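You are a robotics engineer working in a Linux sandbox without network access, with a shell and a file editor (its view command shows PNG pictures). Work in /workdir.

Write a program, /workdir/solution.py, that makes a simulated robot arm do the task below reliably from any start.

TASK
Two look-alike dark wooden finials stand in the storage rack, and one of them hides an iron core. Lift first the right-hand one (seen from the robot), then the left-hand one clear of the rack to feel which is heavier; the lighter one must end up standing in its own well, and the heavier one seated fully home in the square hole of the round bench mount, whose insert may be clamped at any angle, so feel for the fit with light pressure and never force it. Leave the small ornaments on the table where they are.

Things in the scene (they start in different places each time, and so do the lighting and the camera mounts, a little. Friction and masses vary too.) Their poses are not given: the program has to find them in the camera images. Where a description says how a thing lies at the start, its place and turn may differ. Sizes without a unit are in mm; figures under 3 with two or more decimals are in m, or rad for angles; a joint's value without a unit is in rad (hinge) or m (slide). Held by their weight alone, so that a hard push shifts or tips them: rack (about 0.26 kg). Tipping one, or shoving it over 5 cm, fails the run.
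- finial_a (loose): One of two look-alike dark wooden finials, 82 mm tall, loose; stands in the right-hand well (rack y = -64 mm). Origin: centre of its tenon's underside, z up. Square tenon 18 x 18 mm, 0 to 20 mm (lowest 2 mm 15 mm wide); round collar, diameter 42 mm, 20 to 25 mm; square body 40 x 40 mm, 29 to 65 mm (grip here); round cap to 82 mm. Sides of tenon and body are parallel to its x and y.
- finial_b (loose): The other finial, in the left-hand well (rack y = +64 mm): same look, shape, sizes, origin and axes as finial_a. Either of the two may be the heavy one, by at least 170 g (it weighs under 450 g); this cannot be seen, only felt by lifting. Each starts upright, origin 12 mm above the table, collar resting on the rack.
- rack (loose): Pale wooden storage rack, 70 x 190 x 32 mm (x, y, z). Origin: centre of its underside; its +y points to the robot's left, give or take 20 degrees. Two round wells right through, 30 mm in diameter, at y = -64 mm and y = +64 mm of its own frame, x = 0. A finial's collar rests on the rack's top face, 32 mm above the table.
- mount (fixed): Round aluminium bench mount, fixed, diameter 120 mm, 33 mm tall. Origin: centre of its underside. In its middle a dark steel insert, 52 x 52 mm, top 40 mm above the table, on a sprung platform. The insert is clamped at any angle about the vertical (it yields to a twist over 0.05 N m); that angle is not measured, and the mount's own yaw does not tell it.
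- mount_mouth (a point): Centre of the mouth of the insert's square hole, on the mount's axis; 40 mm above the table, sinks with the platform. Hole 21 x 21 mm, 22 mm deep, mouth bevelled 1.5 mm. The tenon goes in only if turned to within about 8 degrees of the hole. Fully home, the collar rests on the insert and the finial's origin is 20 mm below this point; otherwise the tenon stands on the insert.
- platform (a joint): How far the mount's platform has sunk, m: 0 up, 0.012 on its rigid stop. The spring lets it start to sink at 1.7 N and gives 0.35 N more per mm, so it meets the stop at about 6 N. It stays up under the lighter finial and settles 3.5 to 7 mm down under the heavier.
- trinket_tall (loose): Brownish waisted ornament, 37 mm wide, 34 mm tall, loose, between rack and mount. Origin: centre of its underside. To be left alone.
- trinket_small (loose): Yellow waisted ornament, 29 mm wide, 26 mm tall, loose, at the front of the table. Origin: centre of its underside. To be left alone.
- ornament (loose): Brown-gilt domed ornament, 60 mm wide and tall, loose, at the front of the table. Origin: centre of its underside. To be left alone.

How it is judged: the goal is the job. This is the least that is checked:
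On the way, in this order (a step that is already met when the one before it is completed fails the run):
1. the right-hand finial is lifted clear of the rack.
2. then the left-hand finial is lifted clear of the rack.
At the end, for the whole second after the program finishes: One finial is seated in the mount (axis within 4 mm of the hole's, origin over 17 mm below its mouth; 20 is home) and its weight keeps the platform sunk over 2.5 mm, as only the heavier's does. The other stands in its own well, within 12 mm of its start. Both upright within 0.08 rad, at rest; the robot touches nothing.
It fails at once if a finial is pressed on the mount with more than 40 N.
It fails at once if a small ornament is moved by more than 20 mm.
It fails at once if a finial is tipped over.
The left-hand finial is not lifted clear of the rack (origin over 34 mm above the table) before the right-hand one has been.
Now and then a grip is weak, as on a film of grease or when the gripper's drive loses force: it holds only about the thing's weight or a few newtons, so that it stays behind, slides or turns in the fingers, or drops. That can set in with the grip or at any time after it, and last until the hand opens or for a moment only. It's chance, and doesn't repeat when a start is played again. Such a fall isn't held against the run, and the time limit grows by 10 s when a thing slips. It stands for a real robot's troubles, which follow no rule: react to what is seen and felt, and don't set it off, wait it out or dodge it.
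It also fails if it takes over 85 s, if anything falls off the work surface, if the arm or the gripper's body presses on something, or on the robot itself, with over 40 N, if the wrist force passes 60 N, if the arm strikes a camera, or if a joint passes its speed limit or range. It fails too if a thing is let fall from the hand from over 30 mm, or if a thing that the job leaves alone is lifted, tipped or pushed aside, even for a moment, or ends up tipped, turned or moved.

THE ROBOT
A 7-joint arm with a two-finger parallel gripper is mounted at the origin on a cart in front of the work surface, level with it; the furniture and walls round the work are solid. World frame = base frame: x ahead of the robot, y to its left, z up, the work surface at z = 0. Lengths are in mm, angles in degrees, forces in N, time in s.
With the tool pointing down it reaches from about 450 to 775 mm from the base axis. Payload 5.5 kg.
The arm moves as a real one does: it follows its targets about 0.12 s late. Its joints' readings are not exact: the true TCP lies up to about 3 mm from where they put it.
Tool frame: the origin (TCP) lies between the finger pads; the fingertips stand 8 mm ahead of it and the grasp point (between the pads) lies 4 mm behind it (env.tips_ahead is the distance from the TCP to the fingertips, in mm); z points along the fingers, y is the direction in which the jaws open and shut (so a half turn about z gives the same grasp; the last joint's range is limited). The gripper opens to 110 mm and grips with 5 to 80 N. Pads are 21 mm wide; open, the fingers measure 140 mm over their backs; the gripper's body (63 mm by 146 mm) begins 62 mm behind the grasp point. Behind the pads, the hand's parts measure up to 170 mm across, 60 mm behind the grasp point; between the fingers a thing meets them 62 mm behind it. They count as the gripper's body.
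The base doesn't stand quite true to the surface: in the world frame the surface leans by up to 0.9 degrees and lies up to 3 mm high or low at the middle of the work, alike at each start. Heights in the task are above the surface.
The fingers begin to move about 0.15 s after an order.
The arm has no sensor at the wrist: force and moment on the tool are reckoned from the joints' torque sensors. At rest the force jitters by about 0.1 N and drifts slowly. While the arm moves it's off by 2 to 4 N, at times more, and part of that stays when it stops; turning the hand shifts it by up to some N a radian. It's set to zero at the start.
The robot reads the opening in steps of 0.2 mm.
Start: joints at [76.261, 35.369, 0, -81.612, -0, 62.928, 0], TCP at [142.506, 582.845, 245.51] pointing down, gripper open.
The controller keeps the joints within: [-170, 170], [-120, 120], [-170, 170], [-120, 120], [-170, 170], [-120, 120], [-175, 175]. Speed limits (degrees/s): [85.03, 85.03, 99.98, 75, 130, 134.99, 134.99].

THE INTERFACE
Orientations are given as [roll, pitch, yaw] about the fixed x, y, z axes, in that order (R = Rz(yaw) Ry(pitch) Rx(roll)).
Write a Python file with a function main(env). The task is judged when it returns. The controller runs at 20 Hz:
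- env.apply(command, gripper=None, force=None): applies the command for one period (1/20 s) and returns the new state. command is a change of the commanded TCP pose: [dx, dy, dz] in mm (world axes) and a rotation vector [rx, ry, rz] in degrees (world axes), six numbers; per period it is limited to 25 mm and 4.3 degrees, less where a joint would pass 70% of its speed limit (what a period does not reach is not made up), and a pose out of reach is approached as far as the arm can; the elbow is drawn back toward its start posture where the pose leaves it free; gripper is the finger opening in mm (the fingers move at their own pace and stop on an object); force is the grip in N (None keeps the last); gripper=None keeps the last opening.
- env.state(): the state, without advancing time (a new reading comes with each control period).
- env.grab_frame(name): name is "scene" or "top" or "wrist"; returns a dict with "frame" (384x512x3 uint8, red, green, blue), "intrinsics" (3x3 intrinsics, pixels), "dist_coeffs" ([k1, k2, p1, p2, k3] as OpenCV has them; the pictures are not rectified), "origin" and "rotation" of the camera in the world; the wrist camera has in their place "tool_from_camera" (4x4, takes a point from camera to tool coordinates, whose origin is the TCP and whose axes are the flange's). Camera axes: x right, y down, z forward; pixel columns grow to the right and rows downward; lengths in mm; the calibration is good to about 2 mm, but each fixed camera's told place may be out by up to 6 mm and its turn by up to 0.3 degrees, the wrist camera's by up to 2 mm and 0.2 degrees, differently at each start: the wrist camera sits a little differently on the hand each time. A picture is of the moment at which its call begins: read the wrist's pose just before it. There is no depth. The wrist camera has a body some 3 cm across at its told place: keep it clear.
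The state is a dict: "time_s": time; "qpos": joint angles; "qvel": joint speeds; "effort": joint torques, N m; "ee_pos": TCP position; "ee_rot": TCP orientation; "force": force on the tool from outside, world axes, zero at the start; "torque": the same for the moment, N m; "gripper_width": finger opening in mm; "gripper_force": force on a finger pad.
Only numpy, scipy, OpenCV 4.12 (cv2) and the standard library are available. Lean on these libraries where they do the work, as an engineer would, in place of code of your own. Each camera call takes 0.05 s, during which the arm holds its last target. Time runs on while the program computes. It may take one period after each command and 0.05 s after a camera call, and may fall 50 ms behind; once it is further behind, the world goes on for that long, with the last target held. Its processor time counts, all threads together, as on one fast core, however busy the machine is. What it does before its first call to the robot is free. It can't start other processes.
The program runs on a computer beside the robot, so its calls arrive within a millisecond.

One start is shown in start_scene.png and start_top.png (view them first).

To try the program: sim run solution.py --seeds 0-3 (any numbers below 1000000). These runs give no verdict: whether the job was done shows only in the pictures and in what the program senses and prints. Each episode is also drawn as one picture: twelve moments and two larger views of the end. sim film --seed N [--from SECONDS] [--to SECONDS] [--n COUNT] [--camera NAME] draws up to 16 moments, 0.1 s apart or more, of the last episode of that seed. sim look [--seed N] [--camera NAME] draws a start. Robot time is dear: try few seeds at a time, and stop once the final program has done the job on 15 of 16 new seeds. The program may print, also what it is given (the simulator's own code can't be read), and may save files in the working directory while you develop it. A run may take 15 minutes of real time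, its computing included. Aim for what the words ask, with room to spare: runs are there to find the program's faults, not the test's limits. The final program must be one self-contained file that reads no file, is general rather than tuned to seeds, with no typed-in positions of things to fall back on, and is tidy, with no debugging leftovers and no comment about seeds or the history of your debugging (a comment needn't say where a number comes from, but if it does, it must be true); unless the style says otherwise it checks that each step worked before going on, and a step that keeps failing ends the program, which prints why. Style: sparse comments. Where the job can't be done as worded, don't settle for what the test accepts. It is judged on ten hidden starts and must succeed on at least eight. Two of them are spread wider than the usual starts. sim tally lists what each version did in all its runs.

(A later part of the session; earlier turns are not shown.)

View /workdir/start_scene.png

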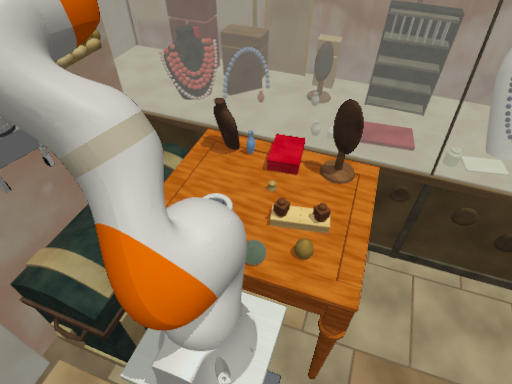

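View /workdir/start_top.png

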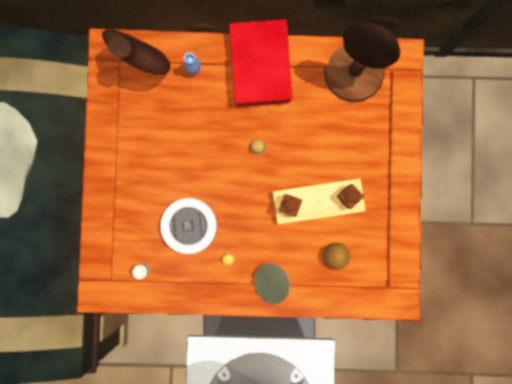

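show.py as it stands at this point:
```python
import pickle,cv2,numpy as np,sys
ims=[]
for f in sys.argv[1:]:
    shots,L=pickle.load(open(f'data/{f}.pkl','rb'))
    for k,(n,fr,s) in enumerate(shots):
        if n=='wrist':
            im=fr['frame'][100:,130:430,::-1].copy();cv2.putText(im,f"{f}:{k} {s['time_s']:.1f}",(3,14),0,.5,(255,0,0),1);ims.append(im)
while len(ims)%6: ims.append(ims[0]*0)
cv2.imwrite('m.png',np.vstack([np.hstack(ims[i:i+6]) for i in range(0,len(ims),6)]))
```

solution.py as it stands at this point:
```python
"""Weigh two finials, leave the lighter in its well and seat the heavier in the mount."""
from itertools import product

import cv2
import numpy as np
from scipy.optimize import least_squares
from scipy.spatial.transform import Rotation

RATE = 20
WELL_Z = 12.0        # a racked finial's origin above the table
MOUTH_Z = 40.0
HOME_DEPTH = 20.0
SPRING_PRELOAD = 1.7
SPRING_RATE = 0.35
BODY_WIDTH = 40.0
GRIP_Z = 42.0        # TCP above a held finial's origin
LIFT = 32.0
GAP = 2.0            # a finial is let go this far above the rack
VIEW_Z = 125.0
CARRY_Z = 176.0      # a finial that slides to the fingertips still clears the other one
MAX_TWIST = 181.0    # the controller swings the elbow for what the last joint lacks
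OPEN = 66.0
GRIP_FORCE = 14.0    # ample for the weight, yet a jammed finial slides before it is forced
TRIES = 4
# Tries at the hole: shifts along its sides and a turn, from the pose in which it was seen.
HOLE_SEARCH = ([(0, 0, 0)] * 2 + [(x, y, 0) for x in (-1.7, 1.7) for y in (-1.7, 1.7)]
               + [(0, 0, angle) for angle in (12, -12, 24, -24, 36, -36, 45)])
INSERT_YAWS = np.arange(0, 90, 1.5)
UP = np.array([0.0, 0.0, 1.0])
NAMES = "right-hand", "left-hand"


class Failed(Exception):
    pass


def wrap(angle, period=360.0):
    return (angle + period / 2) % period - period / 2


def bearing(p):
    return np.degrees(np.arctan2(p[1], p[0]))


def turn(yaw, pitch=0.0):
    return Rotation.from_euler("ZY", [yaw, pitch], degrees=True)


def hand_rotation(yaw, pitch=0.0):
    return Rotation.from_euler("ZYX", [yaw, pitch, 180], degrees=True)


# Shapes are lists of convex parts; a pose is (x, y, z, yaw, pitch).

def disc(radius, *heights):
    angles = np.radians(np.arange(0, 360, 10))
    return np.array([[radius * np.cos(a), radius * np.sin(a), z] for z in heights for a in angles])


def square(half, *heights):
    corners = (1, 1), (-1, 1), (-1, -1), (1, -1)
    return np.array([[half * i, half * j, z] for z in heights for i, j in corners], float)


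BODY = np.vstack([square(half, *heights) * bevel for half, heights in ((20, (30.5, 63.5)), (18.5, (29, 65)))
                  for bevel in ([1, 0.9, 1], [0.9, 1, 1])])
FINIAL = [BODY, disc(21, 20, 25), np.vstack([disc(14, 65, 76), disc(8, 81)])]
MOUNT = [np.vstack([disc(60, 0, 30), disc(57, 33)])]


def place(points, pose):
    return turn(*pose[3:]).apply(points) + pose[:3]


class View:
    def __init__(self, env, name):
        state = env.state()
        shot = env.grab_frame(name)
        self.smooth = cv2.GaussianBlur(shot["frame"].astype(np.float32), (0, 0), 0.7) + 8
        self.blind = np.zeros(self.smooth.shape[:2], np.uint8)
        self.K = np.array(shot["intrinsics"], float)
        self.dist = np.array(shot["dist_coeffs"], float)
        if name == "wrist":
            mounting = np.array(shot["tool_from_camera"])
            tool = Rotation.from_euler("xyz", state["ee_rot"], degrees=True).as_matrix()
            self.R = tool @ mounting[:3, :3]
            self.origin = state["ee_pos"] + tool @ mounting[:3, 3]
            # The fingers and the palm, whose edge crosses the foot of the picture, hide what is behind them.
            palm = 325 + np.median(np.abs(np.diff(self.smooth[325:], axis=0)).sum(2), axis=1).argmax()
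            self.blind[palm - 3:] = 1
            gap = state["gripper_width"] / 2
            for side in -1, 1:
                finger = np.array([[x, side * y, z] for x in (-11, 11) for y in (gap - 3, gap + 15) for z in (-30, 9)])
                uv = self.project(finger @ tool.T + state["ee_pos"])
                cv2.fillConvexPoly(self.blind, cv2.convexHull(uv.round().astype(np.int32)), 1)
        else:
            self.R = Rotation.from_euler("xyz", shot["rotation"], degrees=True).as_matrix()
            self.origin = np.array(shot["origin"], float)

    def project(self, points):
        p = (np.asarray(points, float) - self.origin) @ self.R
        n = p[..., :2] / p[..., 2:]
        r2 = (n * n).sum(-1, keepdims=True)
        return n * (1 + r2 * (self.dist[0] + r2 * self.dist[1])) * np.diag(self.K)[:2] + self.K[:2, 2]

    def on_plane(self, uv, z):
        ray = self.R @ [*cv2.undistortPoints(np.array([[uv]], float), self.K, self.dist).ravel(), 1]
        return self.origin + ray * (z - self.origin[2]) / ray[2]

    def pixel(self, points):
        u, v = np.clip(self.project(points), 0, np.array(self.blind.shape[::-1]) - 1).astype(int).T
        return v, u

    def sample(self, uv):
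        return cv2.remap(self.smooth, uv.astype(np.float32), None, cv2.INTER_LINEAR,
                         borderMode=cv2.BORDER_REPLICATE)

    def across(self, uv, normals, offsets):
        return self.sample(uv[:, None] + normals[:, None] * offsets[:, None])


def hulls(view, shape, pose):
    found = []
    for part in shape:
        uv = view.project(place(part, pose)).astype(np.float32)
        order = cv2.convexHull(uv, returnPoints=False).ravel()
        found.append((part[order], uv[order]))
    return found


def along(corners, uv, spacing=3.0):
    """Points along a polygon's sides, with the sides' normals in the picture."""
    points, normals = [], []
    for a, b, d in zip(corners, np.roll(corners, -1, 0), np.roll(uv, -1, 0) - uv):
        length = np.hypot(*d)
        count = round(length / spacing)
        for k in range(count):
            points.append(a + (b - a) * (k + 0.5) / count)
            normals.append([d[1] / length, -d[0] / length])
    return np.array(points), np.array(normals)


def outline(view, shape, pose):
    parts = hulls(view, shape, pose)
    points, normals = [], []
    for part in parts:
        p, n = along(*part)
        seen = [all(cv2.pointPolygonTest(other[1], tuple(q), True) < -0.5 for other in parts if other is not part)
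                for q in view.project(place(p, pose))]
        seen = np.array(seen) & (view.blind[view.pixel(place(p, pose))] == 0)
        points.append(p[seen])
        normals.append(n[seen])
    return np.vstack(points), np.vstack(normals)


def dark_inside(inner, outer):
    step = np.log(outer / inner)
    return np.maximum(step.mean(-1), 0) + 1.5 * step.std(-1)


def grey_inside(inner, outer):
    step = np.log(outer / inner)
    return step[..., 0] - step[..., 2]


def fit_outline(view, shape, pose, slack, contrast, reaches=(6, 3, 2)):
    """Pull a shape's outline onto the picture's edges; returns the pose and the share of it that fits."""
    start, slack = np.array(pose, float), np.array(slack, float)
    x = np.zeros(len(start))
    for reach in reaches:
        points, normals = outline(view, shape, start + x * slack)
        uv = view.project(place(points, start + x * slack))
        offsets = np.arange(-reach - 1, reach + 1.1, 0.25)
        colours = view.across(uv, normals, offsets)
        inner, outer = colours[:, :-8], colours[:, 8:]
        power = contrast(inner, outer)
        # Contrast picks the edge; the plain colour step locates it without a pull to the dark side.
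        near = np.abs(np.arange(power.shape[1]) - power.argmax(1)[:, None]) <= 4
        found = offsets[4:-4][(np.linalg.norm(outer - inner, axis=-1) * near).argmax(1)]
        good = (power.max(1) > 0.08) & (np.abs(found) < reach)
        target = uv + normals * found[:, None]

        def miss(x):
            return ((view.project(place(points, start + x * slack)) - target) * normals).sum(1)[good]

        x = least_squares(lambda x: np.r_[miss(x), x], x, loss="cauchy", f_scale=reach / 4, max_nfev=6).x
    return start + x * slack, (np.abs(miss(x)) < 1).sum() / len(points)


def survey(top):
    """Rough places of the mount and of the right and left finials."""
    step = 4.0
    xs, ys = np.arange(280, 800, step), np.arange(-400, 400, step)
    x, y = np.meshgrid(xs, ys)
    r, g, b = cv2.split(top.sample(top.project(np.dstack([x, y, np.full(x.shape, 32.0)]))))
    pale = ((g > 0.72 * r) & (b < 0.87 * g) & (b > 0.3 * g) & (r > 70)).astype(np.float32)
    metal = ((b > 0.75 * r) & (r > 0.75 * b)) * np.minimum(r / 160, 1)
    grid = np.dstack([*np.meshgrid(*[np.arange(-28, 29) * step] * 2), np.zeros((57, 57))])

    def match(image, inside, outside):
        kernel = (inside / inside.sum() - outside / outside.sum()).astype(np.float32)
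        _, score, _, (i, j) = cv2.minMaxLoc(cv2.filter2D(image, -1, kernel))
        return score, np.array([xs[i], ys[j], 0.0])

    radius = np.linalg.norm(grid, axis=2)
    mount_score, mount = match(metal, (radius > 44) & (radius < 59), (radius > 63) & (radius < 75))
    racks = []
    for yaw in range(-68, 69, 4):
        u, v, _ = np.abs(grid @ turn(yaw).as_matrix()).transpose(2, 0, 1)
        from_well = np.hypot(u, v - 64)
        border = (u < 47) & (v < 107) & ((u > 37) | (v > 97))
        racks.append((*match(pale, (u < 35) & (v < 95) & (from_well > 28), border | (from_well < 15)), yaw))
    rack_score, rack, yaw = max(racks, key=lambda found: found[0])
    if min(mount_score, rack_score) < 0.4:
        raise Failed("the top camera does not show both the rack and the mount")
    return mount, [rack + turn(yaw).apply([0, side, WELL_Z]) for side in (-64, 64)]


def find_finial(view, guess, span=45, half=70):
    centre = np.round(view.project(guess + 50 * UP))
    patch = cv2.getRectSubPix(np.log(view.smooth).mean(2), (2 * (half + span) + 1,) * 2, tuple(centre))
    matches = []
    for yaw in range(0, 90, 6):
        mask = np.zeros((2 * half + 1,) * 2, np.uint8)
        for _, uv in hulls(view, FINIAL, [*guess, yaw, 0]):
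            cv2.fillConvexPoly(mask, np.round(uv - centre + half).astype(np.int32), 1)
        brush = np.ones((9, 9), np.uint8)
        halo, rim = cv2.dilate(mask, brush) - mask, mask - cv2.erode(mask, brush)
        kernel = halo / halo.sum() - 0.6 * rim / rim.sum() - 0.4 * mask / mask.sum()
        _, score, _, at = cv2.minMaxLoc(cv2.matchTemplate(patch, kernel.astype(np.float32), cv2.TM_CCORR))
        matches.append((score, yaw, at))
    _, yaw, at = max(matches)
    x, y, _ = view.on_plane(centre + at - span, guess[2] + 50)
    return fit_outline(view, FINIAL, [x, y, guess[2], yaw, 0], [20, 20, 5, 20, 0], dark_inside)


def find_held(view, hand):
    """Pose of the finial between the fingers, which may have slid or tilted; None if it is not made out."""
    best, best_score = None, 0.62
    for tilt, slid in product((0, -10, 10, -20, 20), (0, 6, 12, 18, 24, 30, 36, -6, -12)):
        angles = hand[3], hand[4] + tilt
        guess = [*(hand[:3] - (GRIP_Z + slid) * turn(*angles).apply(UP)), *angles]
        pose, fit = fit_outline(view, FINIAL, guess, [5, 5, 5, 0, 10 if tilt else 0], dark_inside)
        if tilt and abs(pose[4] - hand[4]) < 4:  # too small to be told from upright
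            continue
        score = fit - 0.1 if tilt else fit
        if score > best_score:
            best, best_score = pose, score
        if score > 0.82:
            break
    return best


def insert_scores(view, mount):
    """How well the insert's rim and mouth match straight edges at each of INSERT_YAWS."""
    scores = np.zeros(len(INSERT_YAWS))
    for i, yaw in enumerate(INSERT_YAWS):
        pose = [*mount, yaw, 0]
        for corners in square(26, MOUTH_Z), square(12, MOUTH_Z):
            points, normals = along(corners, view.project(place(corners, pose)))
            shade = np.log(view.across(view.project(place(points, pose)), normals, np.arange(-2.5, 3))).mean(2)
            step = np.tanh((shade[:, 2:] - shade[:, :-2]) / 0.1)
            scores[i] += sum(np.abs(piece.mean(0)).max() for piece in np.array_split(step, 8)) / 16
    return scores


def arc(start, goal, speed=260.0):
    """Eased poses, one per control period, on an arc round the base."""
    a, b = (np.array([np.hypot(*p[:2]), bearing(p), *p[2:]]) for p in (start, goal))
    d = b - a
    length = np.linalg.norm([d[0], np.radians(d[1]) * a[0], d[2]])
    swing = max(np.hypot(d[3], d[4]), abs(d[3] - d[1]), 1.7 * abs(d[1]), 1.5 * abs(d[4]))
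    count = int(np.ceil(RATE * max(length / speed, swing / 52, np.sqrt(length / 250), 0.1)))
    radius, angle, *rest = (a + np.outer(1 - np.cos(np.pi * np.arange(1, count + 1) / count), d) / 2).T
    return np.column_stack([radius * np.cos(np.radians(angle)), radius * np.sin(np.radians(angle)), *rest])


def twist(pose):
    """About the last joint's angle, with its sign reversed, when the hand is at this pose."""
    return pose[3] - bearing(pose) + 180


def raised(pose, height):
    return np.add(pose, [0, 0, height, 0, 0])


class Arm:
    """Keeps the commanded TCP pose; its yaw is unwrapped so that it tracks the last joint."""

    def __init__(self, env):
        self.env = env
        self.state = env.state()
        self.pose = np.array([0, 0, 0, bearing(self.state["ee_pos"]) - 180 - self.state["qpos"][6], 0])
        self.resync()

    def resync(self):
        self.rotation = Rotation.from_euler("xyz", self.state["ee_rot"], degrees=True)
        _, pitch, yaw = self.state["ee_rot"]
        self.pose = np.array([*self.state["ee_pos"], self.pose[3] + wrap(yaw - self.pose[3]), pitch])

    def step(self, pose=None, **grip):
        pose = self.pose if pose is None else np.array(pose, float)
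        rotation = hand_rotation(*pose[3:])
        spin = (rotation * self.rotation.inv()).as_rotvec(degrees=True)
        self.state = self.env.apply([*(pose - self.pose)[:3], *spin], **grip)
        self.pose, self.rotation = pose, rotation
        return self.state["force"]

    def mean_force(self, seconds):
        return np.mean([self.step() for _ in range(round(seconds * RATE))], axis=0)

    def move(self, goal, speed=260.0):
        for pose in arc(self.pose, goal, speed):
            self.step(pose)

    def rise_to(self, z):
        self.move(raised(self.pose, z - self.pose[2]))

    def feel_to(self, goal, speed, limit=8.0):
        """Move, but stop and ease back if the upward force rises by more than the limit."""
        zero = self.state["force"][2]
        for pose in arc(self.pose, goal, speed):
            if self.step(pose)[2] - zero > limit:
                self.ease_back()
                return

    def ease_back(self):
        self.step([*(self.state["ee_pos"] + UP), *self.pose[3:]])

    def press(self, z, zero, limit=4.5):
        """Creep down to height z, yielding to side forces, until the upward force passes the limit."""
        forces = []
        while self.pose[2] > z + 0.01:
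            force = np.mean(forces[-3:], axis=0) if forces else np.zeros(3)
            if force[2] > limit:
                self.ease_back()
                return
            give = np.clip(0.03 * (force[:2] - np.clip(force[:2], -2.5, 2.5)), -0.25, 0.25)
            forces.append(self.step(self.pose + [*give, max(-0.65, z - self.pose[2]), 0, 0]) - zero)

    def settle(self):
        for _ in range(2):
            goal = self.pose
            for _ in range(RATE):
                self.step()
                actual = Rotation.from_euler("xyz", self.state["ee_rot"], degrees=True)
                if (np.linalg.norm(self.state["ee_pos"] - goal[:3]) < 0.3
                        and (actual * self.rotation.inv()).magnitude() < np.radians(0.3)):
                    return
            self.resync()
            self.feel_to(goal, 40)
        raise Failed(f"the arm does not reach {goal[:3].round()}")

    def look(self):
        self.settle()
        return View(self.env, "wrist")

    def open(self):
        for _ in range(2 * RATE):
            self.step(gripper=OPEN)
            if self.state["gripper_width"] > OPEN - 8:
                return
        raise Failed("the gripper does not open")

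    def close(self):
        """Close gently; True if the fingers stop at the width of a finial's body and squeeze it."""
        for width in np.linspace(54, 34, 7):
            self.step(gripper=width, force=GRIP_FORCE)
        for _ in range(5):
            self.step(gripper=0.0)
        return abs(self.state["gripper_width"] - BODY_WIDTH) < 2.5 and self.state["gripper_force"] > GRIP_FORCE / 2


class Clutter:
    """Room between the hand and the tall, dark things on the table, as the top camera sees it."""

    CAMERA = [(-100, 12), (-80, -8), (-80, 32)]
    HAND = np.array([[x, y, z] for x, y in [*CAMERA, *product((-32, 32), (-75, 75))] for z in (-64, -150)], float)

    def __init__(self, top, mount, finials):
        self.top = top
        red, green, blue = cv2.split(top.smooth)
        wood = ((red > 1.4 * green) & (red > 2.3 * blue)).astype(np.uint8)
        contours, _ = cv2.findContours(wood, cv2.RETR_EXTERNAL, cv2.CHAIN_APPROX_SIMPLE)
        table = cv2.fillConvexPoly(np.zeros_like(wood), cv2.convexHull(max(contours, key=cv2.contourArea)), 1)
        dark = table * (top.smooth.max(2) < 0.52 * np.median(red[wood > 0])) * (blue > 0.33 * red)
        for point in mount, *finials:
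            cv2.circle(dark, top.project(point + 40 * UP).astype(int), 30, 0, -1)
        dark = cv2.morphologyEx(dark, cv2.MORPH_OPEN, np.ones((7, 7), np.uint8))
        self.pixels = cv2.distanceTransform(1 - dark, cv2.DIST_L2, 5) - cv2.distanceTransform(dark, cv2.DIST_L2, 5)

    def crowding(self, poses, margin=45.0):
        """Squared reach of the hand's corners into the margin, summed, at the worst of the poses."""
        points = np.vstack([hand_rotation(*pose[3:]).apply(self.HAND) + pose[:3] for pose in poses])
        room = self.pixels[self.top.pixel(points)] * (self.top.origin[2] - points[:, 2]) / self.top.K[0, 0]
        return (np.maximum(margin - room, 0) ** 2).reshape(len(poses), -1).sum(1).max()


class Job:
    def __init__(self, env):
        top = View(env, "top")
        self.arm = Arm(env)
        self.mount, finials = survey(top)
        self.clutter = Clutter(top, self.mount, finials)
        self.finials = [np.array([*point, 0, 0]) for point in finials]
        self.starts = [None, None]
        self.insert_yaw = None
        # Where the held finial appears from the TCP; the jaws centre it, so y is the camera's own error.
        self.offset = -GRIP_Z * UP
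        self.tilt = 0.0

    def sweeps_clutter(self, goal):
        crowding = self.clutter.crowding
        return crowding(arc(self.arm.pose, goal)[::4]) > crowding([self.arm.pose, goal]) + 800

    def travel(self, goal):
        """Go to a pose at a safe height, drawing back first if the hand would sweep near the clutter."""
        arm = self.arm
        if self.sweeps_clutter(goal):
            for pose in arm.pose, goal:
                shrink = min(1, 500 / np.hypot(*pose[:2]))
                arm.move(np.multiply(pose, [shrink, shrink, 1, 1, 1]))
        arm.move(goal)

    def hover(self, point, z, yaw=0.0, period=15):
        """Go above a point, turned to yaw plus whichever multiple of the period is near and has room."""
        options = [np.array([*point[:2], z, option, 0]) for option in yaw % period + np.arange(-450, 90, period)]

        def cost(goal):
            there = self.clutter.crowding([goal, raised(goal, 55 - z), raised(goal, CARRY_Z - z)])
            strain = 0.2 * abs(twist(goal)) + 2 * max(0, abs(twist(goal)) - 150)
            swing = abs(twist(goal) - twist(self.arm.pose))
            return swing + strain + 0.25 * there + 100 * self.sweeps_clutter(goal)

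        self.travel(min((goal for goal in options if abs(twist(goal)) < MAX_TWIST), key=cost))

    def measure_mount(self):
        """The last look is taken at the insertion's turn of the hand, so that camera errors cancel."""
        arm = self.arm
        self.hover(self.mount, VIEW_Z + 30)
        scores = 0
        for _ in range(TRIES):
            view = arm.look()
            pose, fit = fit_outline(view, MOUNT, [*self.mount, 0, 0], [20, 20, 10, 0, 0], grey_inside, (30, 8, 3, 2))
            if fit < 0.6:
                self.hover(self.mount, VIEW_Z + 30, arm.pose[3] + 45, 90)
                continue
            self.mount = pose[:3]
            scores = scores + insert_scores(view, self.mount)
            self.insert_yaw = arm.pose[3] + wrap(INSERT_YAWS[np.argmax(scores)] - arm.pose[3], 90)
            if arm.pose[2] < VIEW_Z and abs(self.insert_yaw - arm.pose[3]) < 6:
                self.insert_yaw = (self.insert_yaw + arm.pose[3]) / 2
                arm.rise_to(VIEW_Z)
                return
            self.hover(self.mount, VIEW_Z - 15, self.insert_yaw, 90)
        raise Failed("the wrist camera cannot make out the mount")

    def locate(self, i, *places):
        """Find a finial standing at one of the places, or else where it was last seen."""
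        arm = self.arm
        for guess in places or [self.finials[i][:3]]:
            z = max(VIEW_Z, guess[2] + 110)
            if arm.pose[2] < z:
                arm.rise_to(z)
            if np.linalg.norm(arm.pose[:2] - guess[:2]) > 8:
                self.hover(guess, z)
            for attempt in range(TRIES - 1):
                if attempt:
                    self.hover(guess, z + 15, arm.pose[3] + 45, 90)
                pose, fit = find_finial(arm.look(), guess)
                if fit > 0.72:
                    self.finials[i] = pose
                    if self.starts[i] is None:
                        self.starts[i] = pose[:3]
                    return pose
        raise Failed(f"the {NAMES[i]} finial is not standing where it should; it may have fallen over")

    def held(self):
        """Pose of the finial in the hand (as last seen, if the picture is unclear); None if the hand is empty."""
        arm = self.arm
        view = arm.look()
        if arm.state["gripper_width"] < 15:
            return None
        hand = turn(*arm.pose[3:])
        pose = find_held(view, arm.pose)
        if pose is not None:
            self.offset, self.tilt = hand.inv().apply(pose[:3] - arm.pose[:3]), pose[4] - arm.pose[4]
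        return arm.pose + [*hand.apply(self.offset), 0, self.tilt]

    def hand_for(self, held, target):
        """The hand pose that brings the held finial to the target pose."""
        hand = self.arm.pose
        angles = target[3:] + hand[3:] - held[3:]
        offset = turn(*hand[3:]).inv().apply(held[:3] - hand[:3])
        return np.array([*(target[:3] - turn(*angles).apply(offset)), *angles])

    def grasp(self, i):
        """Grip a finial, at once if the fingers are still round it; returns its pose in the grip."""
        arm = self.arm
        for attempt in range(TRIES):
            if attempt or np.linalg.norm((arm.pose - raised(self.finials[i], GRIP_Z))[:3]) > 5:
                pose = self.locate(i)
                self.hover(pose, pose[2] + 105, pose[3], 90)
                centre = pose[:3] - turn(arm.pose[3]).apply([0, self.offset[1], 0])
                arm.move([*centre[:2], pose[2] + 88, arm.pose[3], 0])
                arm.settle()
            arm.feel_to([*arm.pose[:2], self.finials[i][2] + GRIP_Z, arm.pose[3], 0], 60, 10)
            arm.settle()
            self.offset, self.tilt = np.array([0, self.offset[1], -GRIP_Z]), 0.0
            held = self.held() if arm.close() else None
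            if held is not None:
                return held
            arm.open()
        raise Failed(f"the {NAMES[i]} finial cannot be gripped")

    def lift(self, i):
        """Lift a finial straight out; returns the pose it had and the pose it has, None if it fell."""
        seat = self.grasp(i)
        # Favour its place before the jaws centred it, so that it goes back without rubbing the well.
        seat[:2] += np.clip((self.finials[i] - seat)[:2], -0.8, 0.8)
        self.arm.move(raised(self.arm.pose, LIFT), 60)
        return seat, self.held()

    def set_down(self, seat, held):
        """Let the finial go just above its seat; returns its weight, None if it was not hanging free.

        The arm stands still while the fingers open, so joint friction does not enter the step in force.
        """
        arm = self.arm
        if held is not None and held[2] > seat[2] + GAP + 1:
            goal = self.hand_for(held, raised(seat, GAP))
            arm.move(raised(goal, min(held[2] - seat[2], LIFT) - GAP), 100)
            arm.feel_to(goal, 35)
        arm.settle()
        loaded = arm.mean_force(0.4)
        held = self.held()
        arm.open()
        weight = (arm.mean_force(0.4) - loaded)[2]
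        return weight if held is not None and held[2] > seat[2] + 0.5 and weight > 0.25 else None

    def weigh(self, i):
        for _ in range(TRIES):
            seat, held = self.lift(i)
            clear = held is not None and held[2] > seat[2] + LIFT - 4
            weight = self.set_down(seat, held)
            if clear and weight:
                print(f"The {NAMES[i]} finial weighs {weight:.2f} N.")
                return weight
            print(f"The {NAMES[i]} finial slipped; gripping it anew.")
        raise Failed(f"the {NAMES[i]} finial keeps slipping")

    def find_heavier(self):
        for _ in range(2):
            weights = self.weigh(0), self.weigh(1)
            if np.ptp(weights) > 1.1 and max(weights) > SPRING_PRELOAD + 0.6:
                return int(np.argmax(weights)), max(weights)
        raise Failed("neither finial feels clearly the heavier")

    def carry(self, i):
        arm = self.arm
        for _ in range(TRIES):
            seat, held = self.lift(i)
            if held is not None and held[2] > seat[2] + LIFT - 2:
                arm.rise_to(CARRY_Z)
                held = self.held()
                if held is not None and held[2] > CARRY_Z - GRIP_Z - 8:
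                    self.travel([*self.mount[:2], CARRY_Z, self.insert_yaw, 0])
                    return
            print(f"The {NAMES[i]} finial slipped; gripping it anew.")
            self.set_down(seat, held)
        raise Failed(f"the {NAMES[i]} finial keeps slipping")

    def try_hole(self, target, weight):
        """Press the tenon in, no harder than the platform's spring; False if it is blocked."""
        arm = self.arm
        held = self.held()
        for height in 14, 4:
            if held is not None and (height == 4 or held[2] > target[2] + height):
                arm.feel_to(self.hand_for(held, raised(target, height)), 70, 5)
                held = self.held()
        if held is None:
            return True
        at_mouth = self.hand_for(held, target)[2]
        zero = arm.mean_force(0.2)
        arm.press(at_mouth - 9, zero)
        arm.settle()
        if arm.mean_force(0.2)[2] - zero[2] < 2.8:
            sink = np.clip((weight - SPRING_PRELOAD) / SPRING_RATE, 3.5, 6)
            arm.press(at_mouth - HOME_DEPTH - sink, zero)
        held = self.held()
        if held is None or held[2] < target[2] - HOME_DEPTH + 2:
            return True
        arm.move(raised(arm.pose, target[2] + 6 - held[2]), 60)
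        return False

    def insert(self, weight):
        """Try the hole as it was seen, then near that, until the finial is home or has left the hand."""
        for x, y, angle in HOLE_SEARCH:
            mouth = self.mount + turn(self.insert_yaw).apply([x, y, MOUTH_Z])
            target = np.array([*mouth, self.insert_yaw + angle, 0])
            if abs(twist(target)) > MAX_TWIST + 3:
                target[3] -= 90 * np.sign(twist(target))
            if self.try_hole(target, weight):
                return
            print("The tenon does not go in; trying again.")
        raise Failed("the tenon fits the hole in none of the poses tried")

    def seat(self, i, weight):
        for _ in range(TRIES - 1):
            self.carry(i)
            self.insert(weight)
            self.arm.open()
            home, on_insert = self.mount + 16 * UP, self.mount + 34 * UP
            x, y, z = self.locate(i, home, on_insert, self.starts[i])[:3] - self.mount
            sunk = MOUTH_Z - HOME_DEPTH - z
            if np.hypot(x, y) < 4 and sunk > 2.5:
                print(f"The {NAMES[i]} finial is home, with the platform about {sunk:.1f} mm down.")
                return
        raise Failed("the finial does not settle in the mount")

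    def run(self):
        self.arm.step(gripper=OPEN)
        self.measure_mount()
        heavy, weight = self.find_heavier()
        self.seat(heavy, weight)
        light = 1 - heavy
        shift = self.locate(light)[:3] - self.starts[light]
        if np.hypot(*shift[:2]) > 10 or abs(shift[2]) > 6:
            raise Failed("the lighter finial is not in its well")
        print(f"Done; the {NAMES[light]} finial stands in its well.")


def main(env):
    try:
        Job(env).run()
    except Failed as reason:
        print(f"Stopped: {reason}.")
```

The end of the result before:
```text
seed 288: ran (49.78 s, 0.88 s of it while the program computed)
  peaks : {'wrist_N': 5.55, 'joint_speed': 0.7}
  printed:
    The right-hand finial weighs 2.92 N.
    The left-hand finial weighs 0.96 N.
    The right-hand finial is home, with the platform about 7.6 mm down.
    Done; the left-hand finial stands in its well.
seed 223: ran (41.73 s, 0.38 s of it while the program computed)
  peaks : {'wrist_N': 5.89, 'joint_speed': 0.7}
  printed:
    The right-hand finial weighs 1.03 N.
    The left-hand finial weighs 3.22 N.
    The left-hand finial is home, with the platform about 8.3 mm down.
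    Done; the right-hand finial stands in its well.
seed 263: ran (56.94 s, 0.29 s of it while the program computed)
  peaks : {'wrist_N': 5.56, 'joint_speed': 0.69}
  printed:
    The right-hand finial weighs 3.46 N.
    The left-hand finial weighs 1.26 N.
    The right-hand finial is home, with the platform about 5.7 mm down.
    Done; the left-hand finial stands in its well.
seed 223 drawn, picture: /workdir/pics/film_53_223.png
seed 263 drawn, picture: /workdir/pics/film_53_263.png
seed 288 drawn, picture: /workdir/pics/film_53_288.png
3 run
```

```bash
cd /workdir; cat solution.py dev_tail.py - > dev.py <<'E'
_fo=fit_outline
def fit_outline(v,sh,*a):
    r=_fo(v,sh,*a)
    if sh is MOUNT: print('mountfit',r[0].round(1),r[1])
    return r
_mf=Arm.mean_force
def mf(s,t):
    f=_mf(s,t)
    if t==.2: print('   F',f.round(1),s.pose.round(1))
    return f
Arm.mean_force=mf
E
sim run dev.py --seeds 223 | tee o.txt; python3 show.py $(grep -o 'r[0-9]*.pkl' o.txt | cut -d. -f1)
```

View /workdir/m.png

```text
seed 223: ran (46.74 s, 0.29 s of it while the program computed)
  peaks (forces smoothed over 0.04 s; joint_speed as a share of its limit): {'wrist_N': 5.86, 'joint_speed': 0.7}
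  printed:
    mountfit [628.3 213.1   0.1   0.    0. ] 0.9932885906040269
    mountfit [628.3 214.2   0.2   0.    0. ] 0.9590643274853801
       finial [ 534.4 -116.3    7.3    1.6    0. ] 0.98
       held [ -0.7  -0.4 -38.4] 10.9 0.0 0.96
       held [ -0.7  -0.4 -38.7] 42.6 0.0 0.94
       held [ -0.8  -0.4 -38.4] 13.3 0.0 0.96
    The right-hand finial weighs 1.05 N.
       finial [533.1  13.2   7.4   8.    0. ] 0.94
       held [  2.5  -0.3 -39.8] 9.6 0.0 1.0
       held [  2.1  -0.6 -72.1] 9.3 0.0 0.95
       held [  2.1  -0.7 -71.9] 9.5 0.0 0.88
    The left-hand finial slipped; gripping it anew.
       finial [533.1  15.2   8.7   8.5   0. ] 0.99
       held [ -0.3  -0.4 -39.8] 10.9 0.0 0.96
       held [ -0.4  -0.4 -39.9] 42.8 0.0 0.94
       held [ -0.4  -0.3 -39.6] 13.2 0.0 1.0
    The left-hand finial weighs 3.33 N.
       held [  0.1  -0.3 -40.7] 10.0 0.0 0.98
       held [ -0.3  -0.3 -40. ] 42.7 0.0 0.92
       held [ -0.4  -0.3 -39.5] 136.5 0.0 0.92
       held [ -0.5  -0.4 -40. ] 136.0 0.0 0.94
       held [ -0.7  -0.4 -39.3] 54.9 0.0 1.0
       held [ -0.6  -0.4 -39.9] 43.6 0.0 0.86
       F [-1.9  0.  -2.9] [ 628.7  214.9   83.5 -326.2    0. ]
       F [-1.4 -0.7 -2.6] [ 628.7  214.9   71.1 -326.2    0. ]
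       held [ -0.6  -0.4 -39.4] 16.0 0.0 0.96
       finial [628.8 214.4  12.2  33.7   0. ] 0.95
    The left-hand finial is home, with the platform about 8.0 mm down.
       finial [ 534.9 -116.6    7.5    1.8    0. ] 0.98
    Done; the right-hand finial stands in its well.
    data/r25.pkl
seed 223 drawn, picture: /workdir/pics/film_54_223.png
1 run
```

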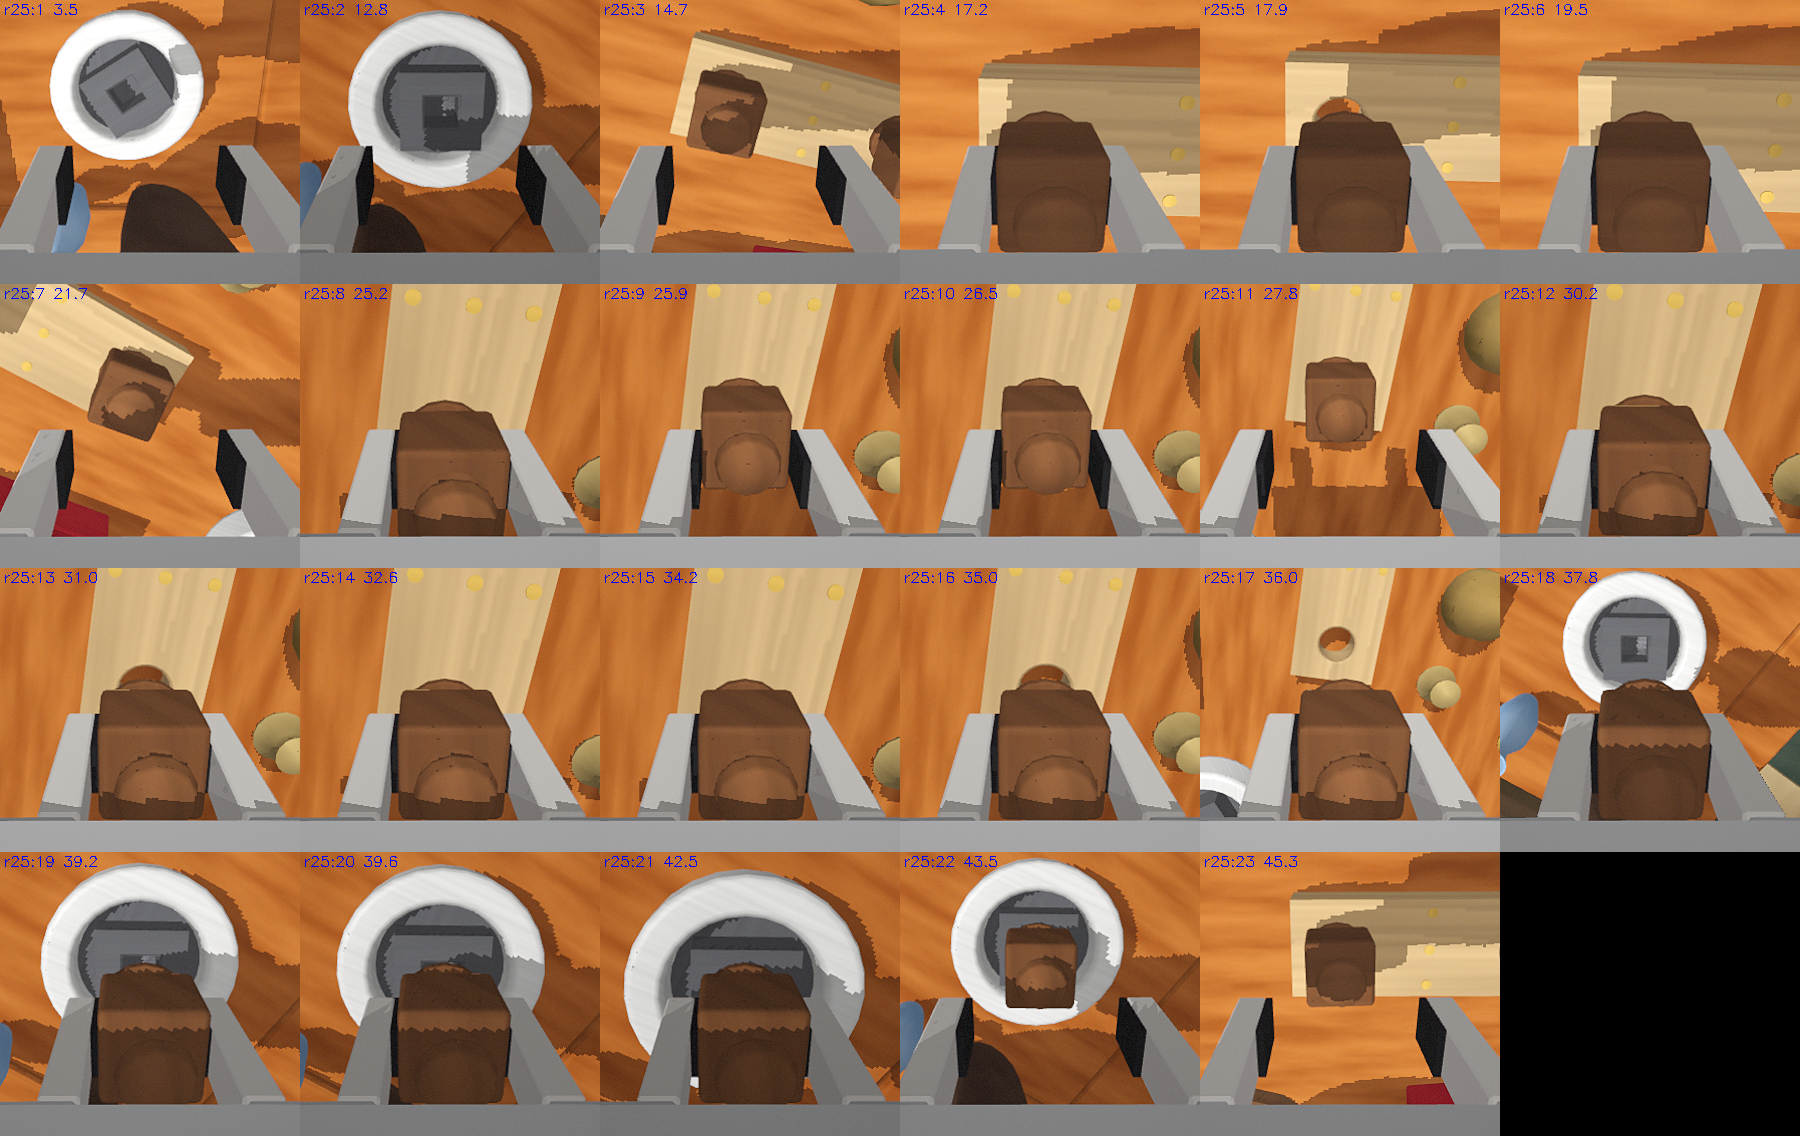

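```bash
cd /workdir; sed -i 's/finial is home, with the platform about {sunk:.1f} mm down\./finial is home in the mount./' solution.py; awk 'length>120' solution.py; md5sum solution.py; sim run solution.py --seeds 7000-7007 | sed 's/(forces.*limit)//' | tee f1.txt
```

```text
2cb6db0540d8d6d7f0627a4723ae7e52  solution.py
seed 7000: ran (36.48 s, 0.43 s of it while the program computed)
  peaks : {'wrist_N': 5.72, 'joint_speed': 0.58}
  printed:
    The right-hand finial weighs 3.55 N.
    The left-hand finial weighs 0.99 N.
    The right-hand finial is home in the mount.
    Done; the left-hand finial stands in its well.
seed 7001: ran (37.3 s, 0.55 s of it while the program computed)
  peaks : {'wrist_N': 5.62, 'joint_speed': 0.49}
  printed:
    The right-hand finial weighs 3.46 N.
    The left-hand finial weighs 0.96 N.
    The right-hand finial is home in the mount.
    Done; the left-hand finial stands in its well.
seed 7002: ran (46.47 s, 0.72 s of it while the program computed)
  peaks : {'wrist_N': 5.85, 'joint_speed': 0.47}
  printed:
    The right-hand finial weighs 3.76 N.
    The left-hand finial slipped; gripping it anew.
    The left-hand finial weighs 1.03 N.
    The right-hand finial slipped; gripping it anew.
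    The right-hand finial is home in the mount.
    Done; the left-hand finial stands in its well.
seed 7003: ran (38.63 s, 0.38 s of it while the program computed)
  peaks : {'wrist_N': 5.98, 'joint_speed': 0.57}
  printed:
    The right-hand finial weighs 0.86 N.
    The left-hand finial weighs 3.89 N.
    The left-hand finial slipped; gripping it anew.
    The left-hand finial is home in the mount.
    Done; the right-hand finial stands in its well.
seed 7004: ran (48.48 s, 0.23 s of it while the program computed)
  peaks : {'wrist_N': 5.93, 'joint_speed': 0.7}
  printed:
    The right-hand finial weighs 1.10 N.
    The left-hand finial slipped; gripping it anew.
    The left-hand finial weighs 3.84 N.
    The left-hand finial slipped; gripping it anew.
    The left-hand finial is home in the mount.
    Done; the right-hand finial stands in its well.
seed 7005: ran (61.99 s, 0.29 s of it while the program computed)
  peaks : {'wrist_N': 5.89, 'joint_speed': 0.69}
  printed:
    The right-hand finial weighs 3.38 N.
    The left-hand finial weighs 1.11 N.
    The right-hand finial is home in the mount.
    Done; the left-hand finial stands in its well.
seed 7006: ran (32.76 s, 0.56 s of it while the program computed)
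  peaks : {'wrist_N': 5.66, 'joint_speed': 0.47}
  printed:
    The right-hand finial weighs 0.96 N.
    The left-hand finial weighs 2.87 N.
    The left-hand finial is home in the mount.
    Done; the right-hand finial stands in its well.
seed 7007: ran (33.04 s, 0.39 s of it while the program computed)
  peaks : {'wrist_N': 5.82, 'joint_speed': 0.6}
  printed:
    The right-hand finial weighs 0.94 N.
    The left-hand finial weighs 3.67 N.
    The left-hand finial is home in the mount.
    Done; the right-hand finial stands in its well.
seed 7000 drawn, picture: /workdir/pics/film_62_7000.png
seed 7001 drawn, picture: /workdir/pics/film_62_7001.png
seed 7002 drawn, picture: /workdir/pics/film_62_7002.png
seed 7003 drawn, picture: /workdir/pics/film_62_7003.png
seed 7004 drawn, picture: /workdir/pics/film_62_7004.png
seed 7005 drawn, picture: /workdir/pics/film_62_7005.png
seed 7006 drawn, picture: /workdir/pics/film_62_7006.png
seed 7007 drawn, picture: /workdir/pics/film_62_7007.png
8 run
```

```bash
cd /workdir; sim run solution.py --seeds 7008-7015 | sed 's/(forces.*limit)//' | tee f2.txt; python3 - <<'E'
import cv2,numpy as np,re
fs=re.findall(r'/workdir/pics/\S+',open('f1.txt').read()+open('f2.txt').read())
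ims=[]
for f in fs:
    im=cv2.imread(f);a=cv2.resize(im[675:,600:],(400,300),interpolation=cv2.INTER_AREA)
    cv2.putText(a,f[-8:-4],(330,290),0,.7,(255,255,255),2);ims.append(a)
cv2.imwrite('m.png',np.vstack([np.hstack(ims[i:i+4]) for i in range(0,16,4)]))
E
for s in 7000 7001 7002 7003 7004 7005 7006 7007 7008 7009 7010 7011 7012 7013 7014 7015; do sim film --seed $s --from 0 --to 70 --n 2 --camera scene; done > sc.txt; sim tally
```

View /workdir/m.png

```text
seed 7008: ran (35.45 s, 0.25 s of it while the program computed)
  peaks : {'wrist_N': 5.56, 'joint_speed': 0.53}
  printed:
    The right-hand finial weighs 3.62 N.
    The left-hand finial weighs 0.73 N.
    The right-hand finial is home in the mount.
    Done; the left-hand finial stands in its well.
seed 7009: ran (32.26 s, 0.26 s of it while the program computed)
  peaks : {'wrist_N': 5.4, 'joint_speed': 0.47}
  printed:
    The right-hand finial weighs 1.18 N.
    The left-hand finial weighs 2.97 N.
    The left-hand finial is home in the mount.
    Done; the right-hand finial stands in its well.
seed 7010: ran (50.51 s, 0.21 s of it while the program computed)
  peaks : {'wrist_N': 5.66, 'joint_speed': 0.61}
  printed:
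    The right-hand finial weighs 3.45 N.
    The left-hand finial weighs 1.17 N.
    The right-hand finial is home in the mount.
    Done; the left-hand finial stands in its well.
seed 7011: ran (35.54 s, 0.14 s of it while the program computed)
  peaks : {'wrist_N': 5.91, 'joint_speed': 0.52}
  printed:
    The right-hand finial weighs 1.12 N.
    The left-hand finial weighs 3.55 N.
    The left-hand finial is home in the mount.
    Done; the right-hand finial stands in its well.
seed 7012: ran (53.24 s, 0.29 s of it while the program computed)
  peaks : {'wrist_N': 23.9, 'joint_speed': 0.58}
  printed:
    The right-hand finial slipped; gripping it anew.
    The right-hand finial slipped; gripping it anew.
    The right-hand finial weighs 3.62 N.
    The left-hand finial weighs 1.20 N.
    The right-hand finial is home in the mount.
    Done; the left-hand finial stands in its well.
seed 7013: ran (43.81 s, 0.51 s of it while the program computed)
  peaks : {'wrist_N': 5.85, 'joint_speed': 0.42}
  printed:
    The right-hand finial slipped; gripping it anew.
    The right-hand finial slipped; gripping it anew.
    The right-hand finial weighs 3.17 N.
    The left-hand finial weighs 1.23 N.
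    The right-hand finial is home in the mount.
    Done; the left-hand finial stands in its well.
seed 7014: ran (38.59 s, 0.29 s of it while the program computed)
  peaks : {'wrist_N': 5.48, 'joint_speed': 0.6}
  printed:
    The right-hand finial weighs 1.19 N.
    The left-hand finial weighs 3.36 N.
    The left-hand finial is home in the mount.
    Done; the right-hand finial stands in its well.
seed 7015: ran (39.94 s, 0.19 s of it while the program computed)
  peaks : {'wrist_N': 6.02, 'joint_speed': 0.58}
  printed:
    The right-hand finial weighs 1.20 N.
    The left-hand finial weighs 3.93 N.
    The left-hand finial slipped; gripping it anew.
    The left-hand finial is home in the mount.
    Done; the right-hand finial stands in its well.
seed 7008 drawn, picture: /workdir/pics/film_70_7008.png
seed 7009 drawn, picture: /workdir/pics/film_70_7009.png
seed 7010 drawn, picture: /workdir/pics/film_70_7010.png
seed 7011 drawn, picture: /workdir/pics/film_70_7011.png
seed 7012 drawn, picture: /workdir/pics/film_70_7012.png
seed 7013 drawn, picture: /workdir/pics/film_70_7013.png
seed 7014 drawn, picture: /workdir/pics/film_70_7014.png
seed 7015 drawn, picture: /workdir/pics/film_70_7015.png
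8 run
versions 1-7: 18 runs
version 8, fc.py: 1 runs, on seeds 14; peak wrist force 26 N, highest fall 14 mm, largest shift of a thing to be left alone 375 mm
version 9, fb.py: 1 runs, on seeds 13; peak wrist force 6 N, highest fall 1 mm, largest shift of a thing to be left alone 308 mm
version 10, fc.py: 1 runs, on seeds 14; peak wrist force 14 N, highest fall 8 mm, largest shift of a thing to be left alone 377 mm
version 11, solution.py: 5 runs, on seeds 111,124,129,141,146; peak wrist force 41 N, highest fall 1 mm, largest shift of a thing to be left alone 305 mm
version 12, p2.py: 1 runs, on seeds 0; peak wrist force 3 N, highest fall 0 mm, largest shift of a thing to be left alone 0 mm
version 13, solution.py: 11 runs, on seeds 117,124,146,5000-5007; peak wrist force 6 N, highest fall 1 mm, largest shift of a thing to be left alone 393 mm
version 14, dev.py: 1 runs, on seeds 5004; peak wrist force 26 N, highest fall 1 mm, largest shift of a thing to be left alone 206 mm
version 15, solution.py: 8 runs, on seeds 202,223,230,240,263,270,288,335; peak wrist force 39 N, highest fall 1 mm, largest shift of a thing to be left alone 404 mm
version 16, dev.py: 3 runs, on seeds 223,263,288; peak wrist force 40 N, highest fall 1 mm, largest shift of a thing to be left alone 269 mm
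version 17, solution.py: 3 runs, on seeds 223,263,288; peak wrist force 6 N, highest fall 1 mm, largest shift of a thing to be left alone 420 mm
version 18, dev.py: 1 runs, on seeds 223; peak wrist force 6 N, highest fall 1 mm, largest shift of a thing to be left alone 223 mm
version 19, solution.py as it stands: 16 runs, on seeds 7000-7015; peak wrist force 24 N, highest fall 2 mm, largest shift of a thing to be left alone 362 mm
```

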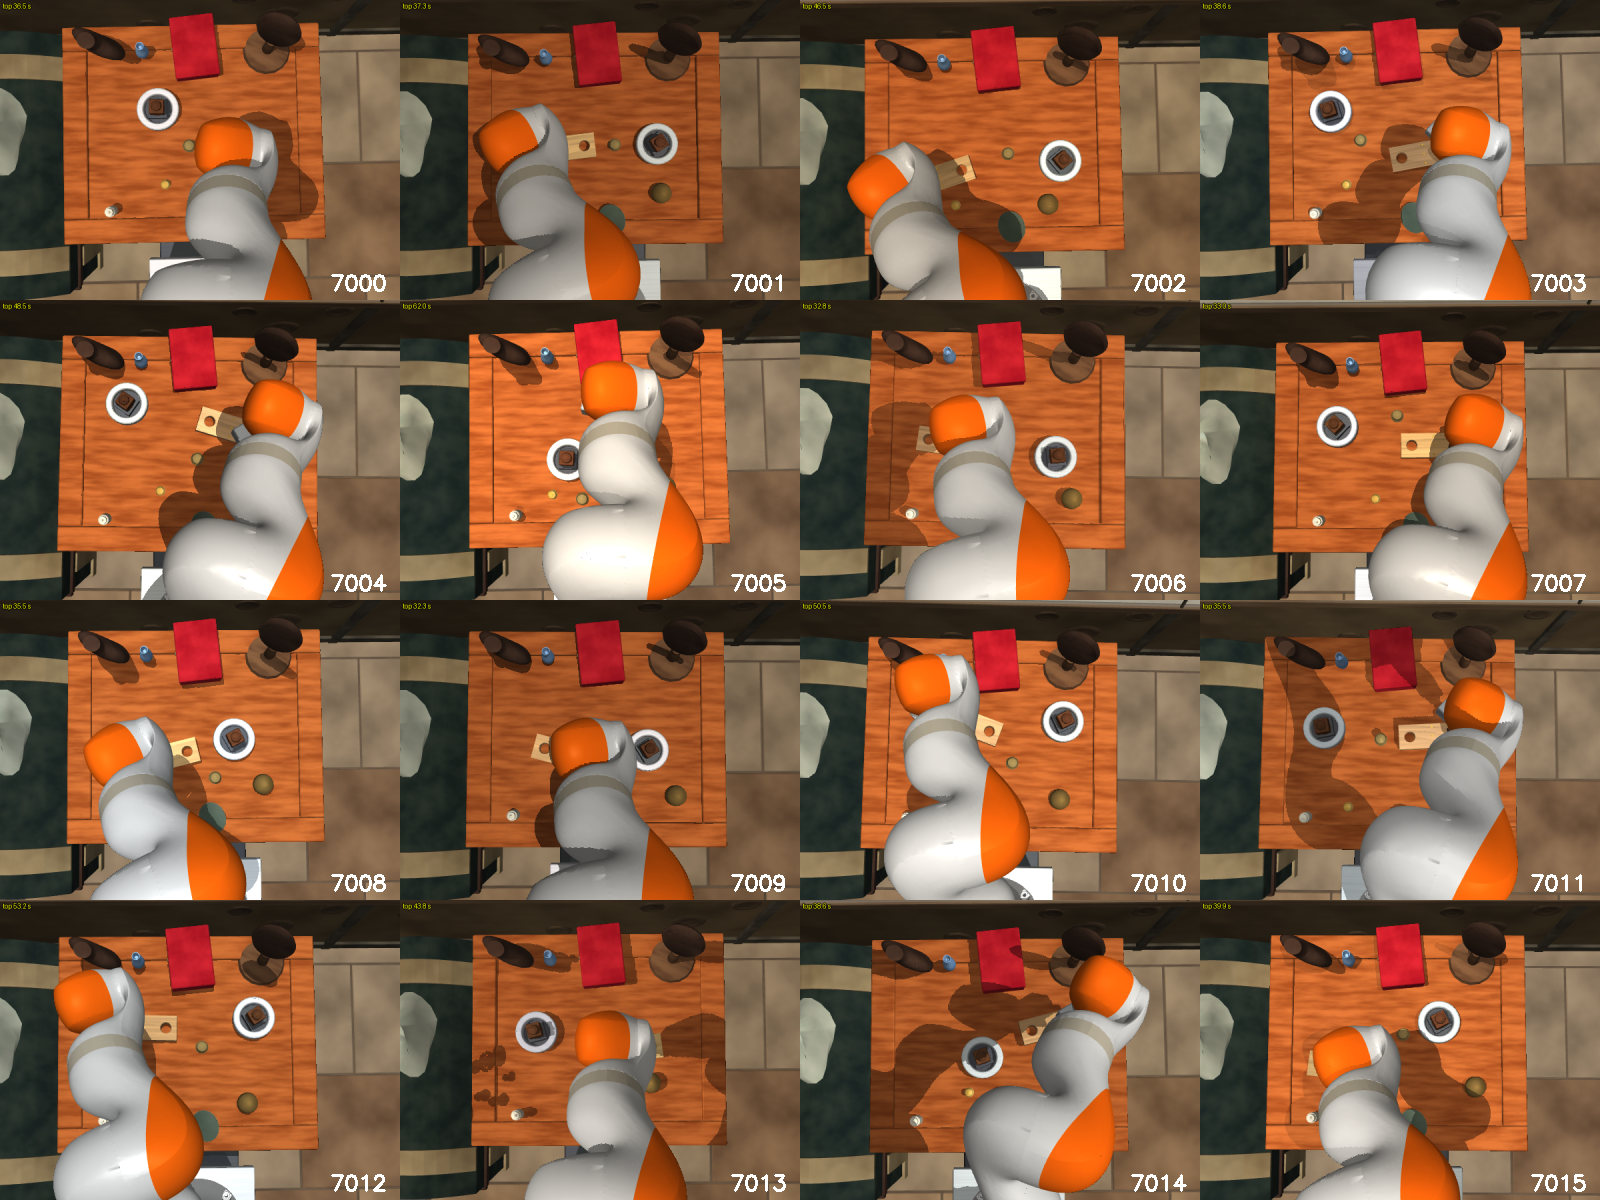

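```bash
cd /workdir; python3 - <<'E'
import numpy as np,cv2,re
print('5004',np.hypot(484.6-482,189.4+16.6),'223',np.hypot(628.8-533.1,214.4-13.2))
fs=re.findall(r'/workdir/pics/\S+',open('f1.txt').read()+open('f2.txt').read());ims=[]
for f in fs:
    im=cv2.imread(f);a=im[60:190,90:230];b=im[510:640,990:1130]
    ims.append(cv2.resize(np.hstack([a,b]),None,fx=1.7,fy=1.7,interpolation=cv2.INTER_CUBIC))
cv2.imwrite('m.png',np.vstack([np.hstack(ims[i:i+4]) for i in range(0,16,4)]))
E
md5sum solution.py; grep -n "seed\|open(" solution.py; mkdir -p scratch; mv arm.py base.py dev*.py f?.py f?_tail.py g.py motion_part.py p?.py probe.py show.py t.py vis*.py *.txt data scratch/; ls
```

View /workdir/m.png

```text
5004 206.0164071136083 223 222.80020197477378
2cb6db0540d8d6d7f0627a4723ae7e52  solution.py
358:    def open(self):
513:            arm.open()
537:        arm.open()
612:            self.arm.open()
m.png
pics
scratch
solution.py
start_scene.png
start_top.png
```

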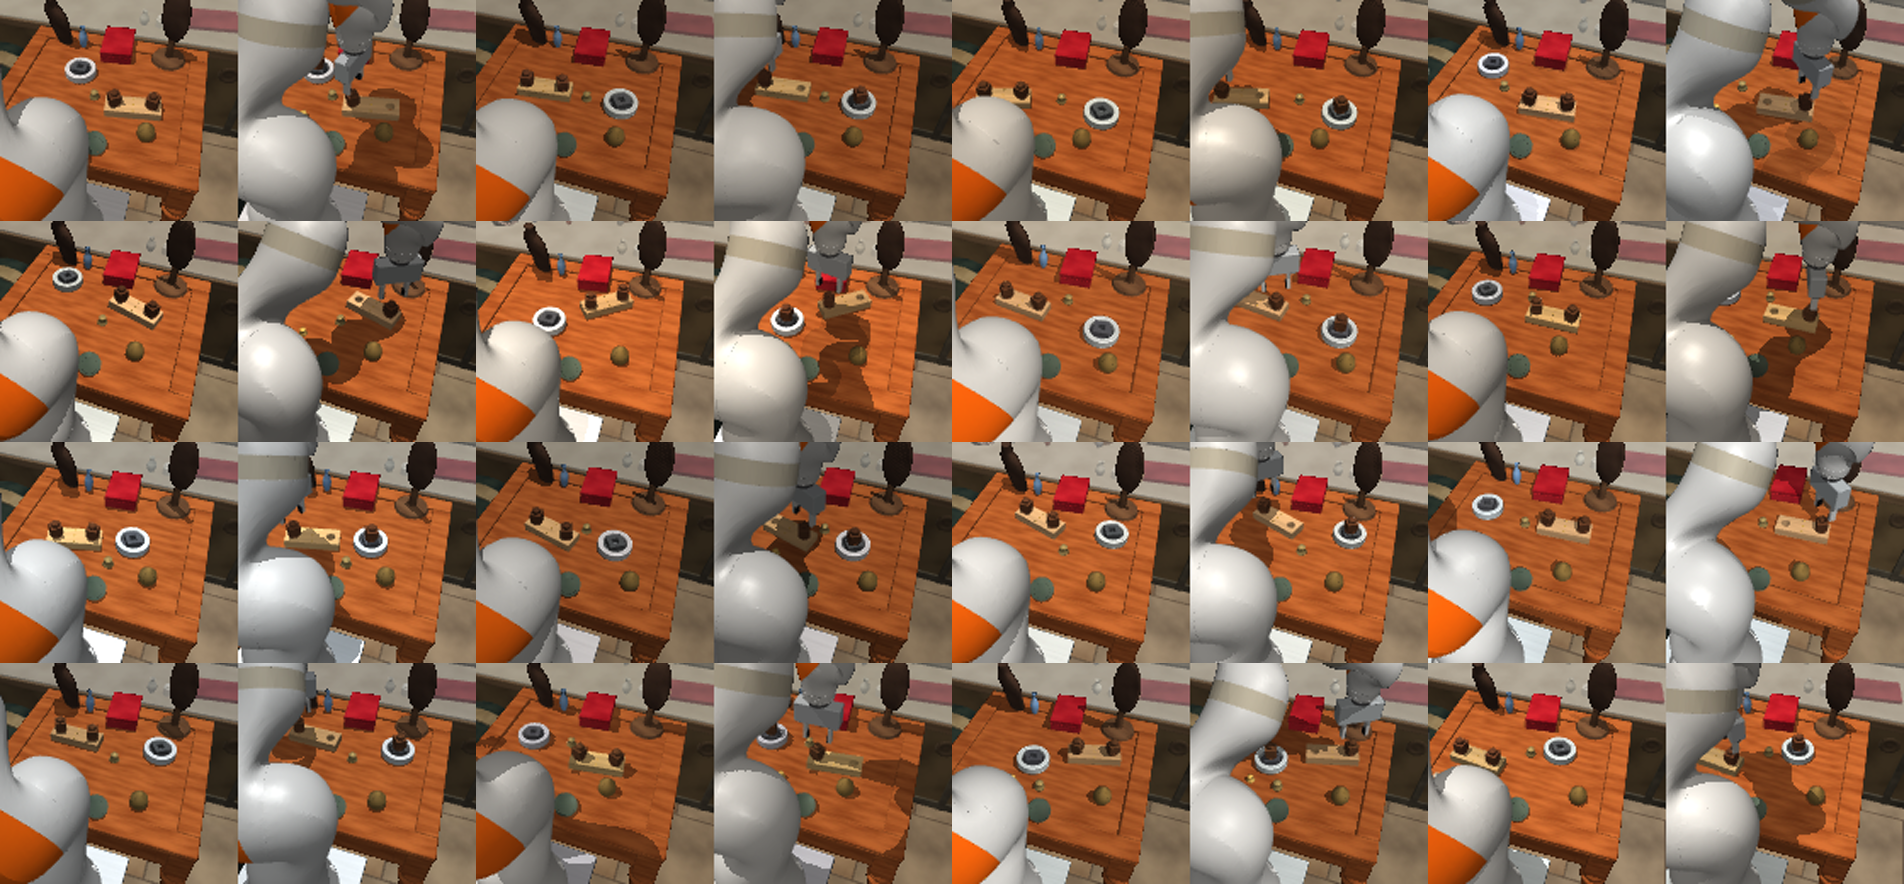

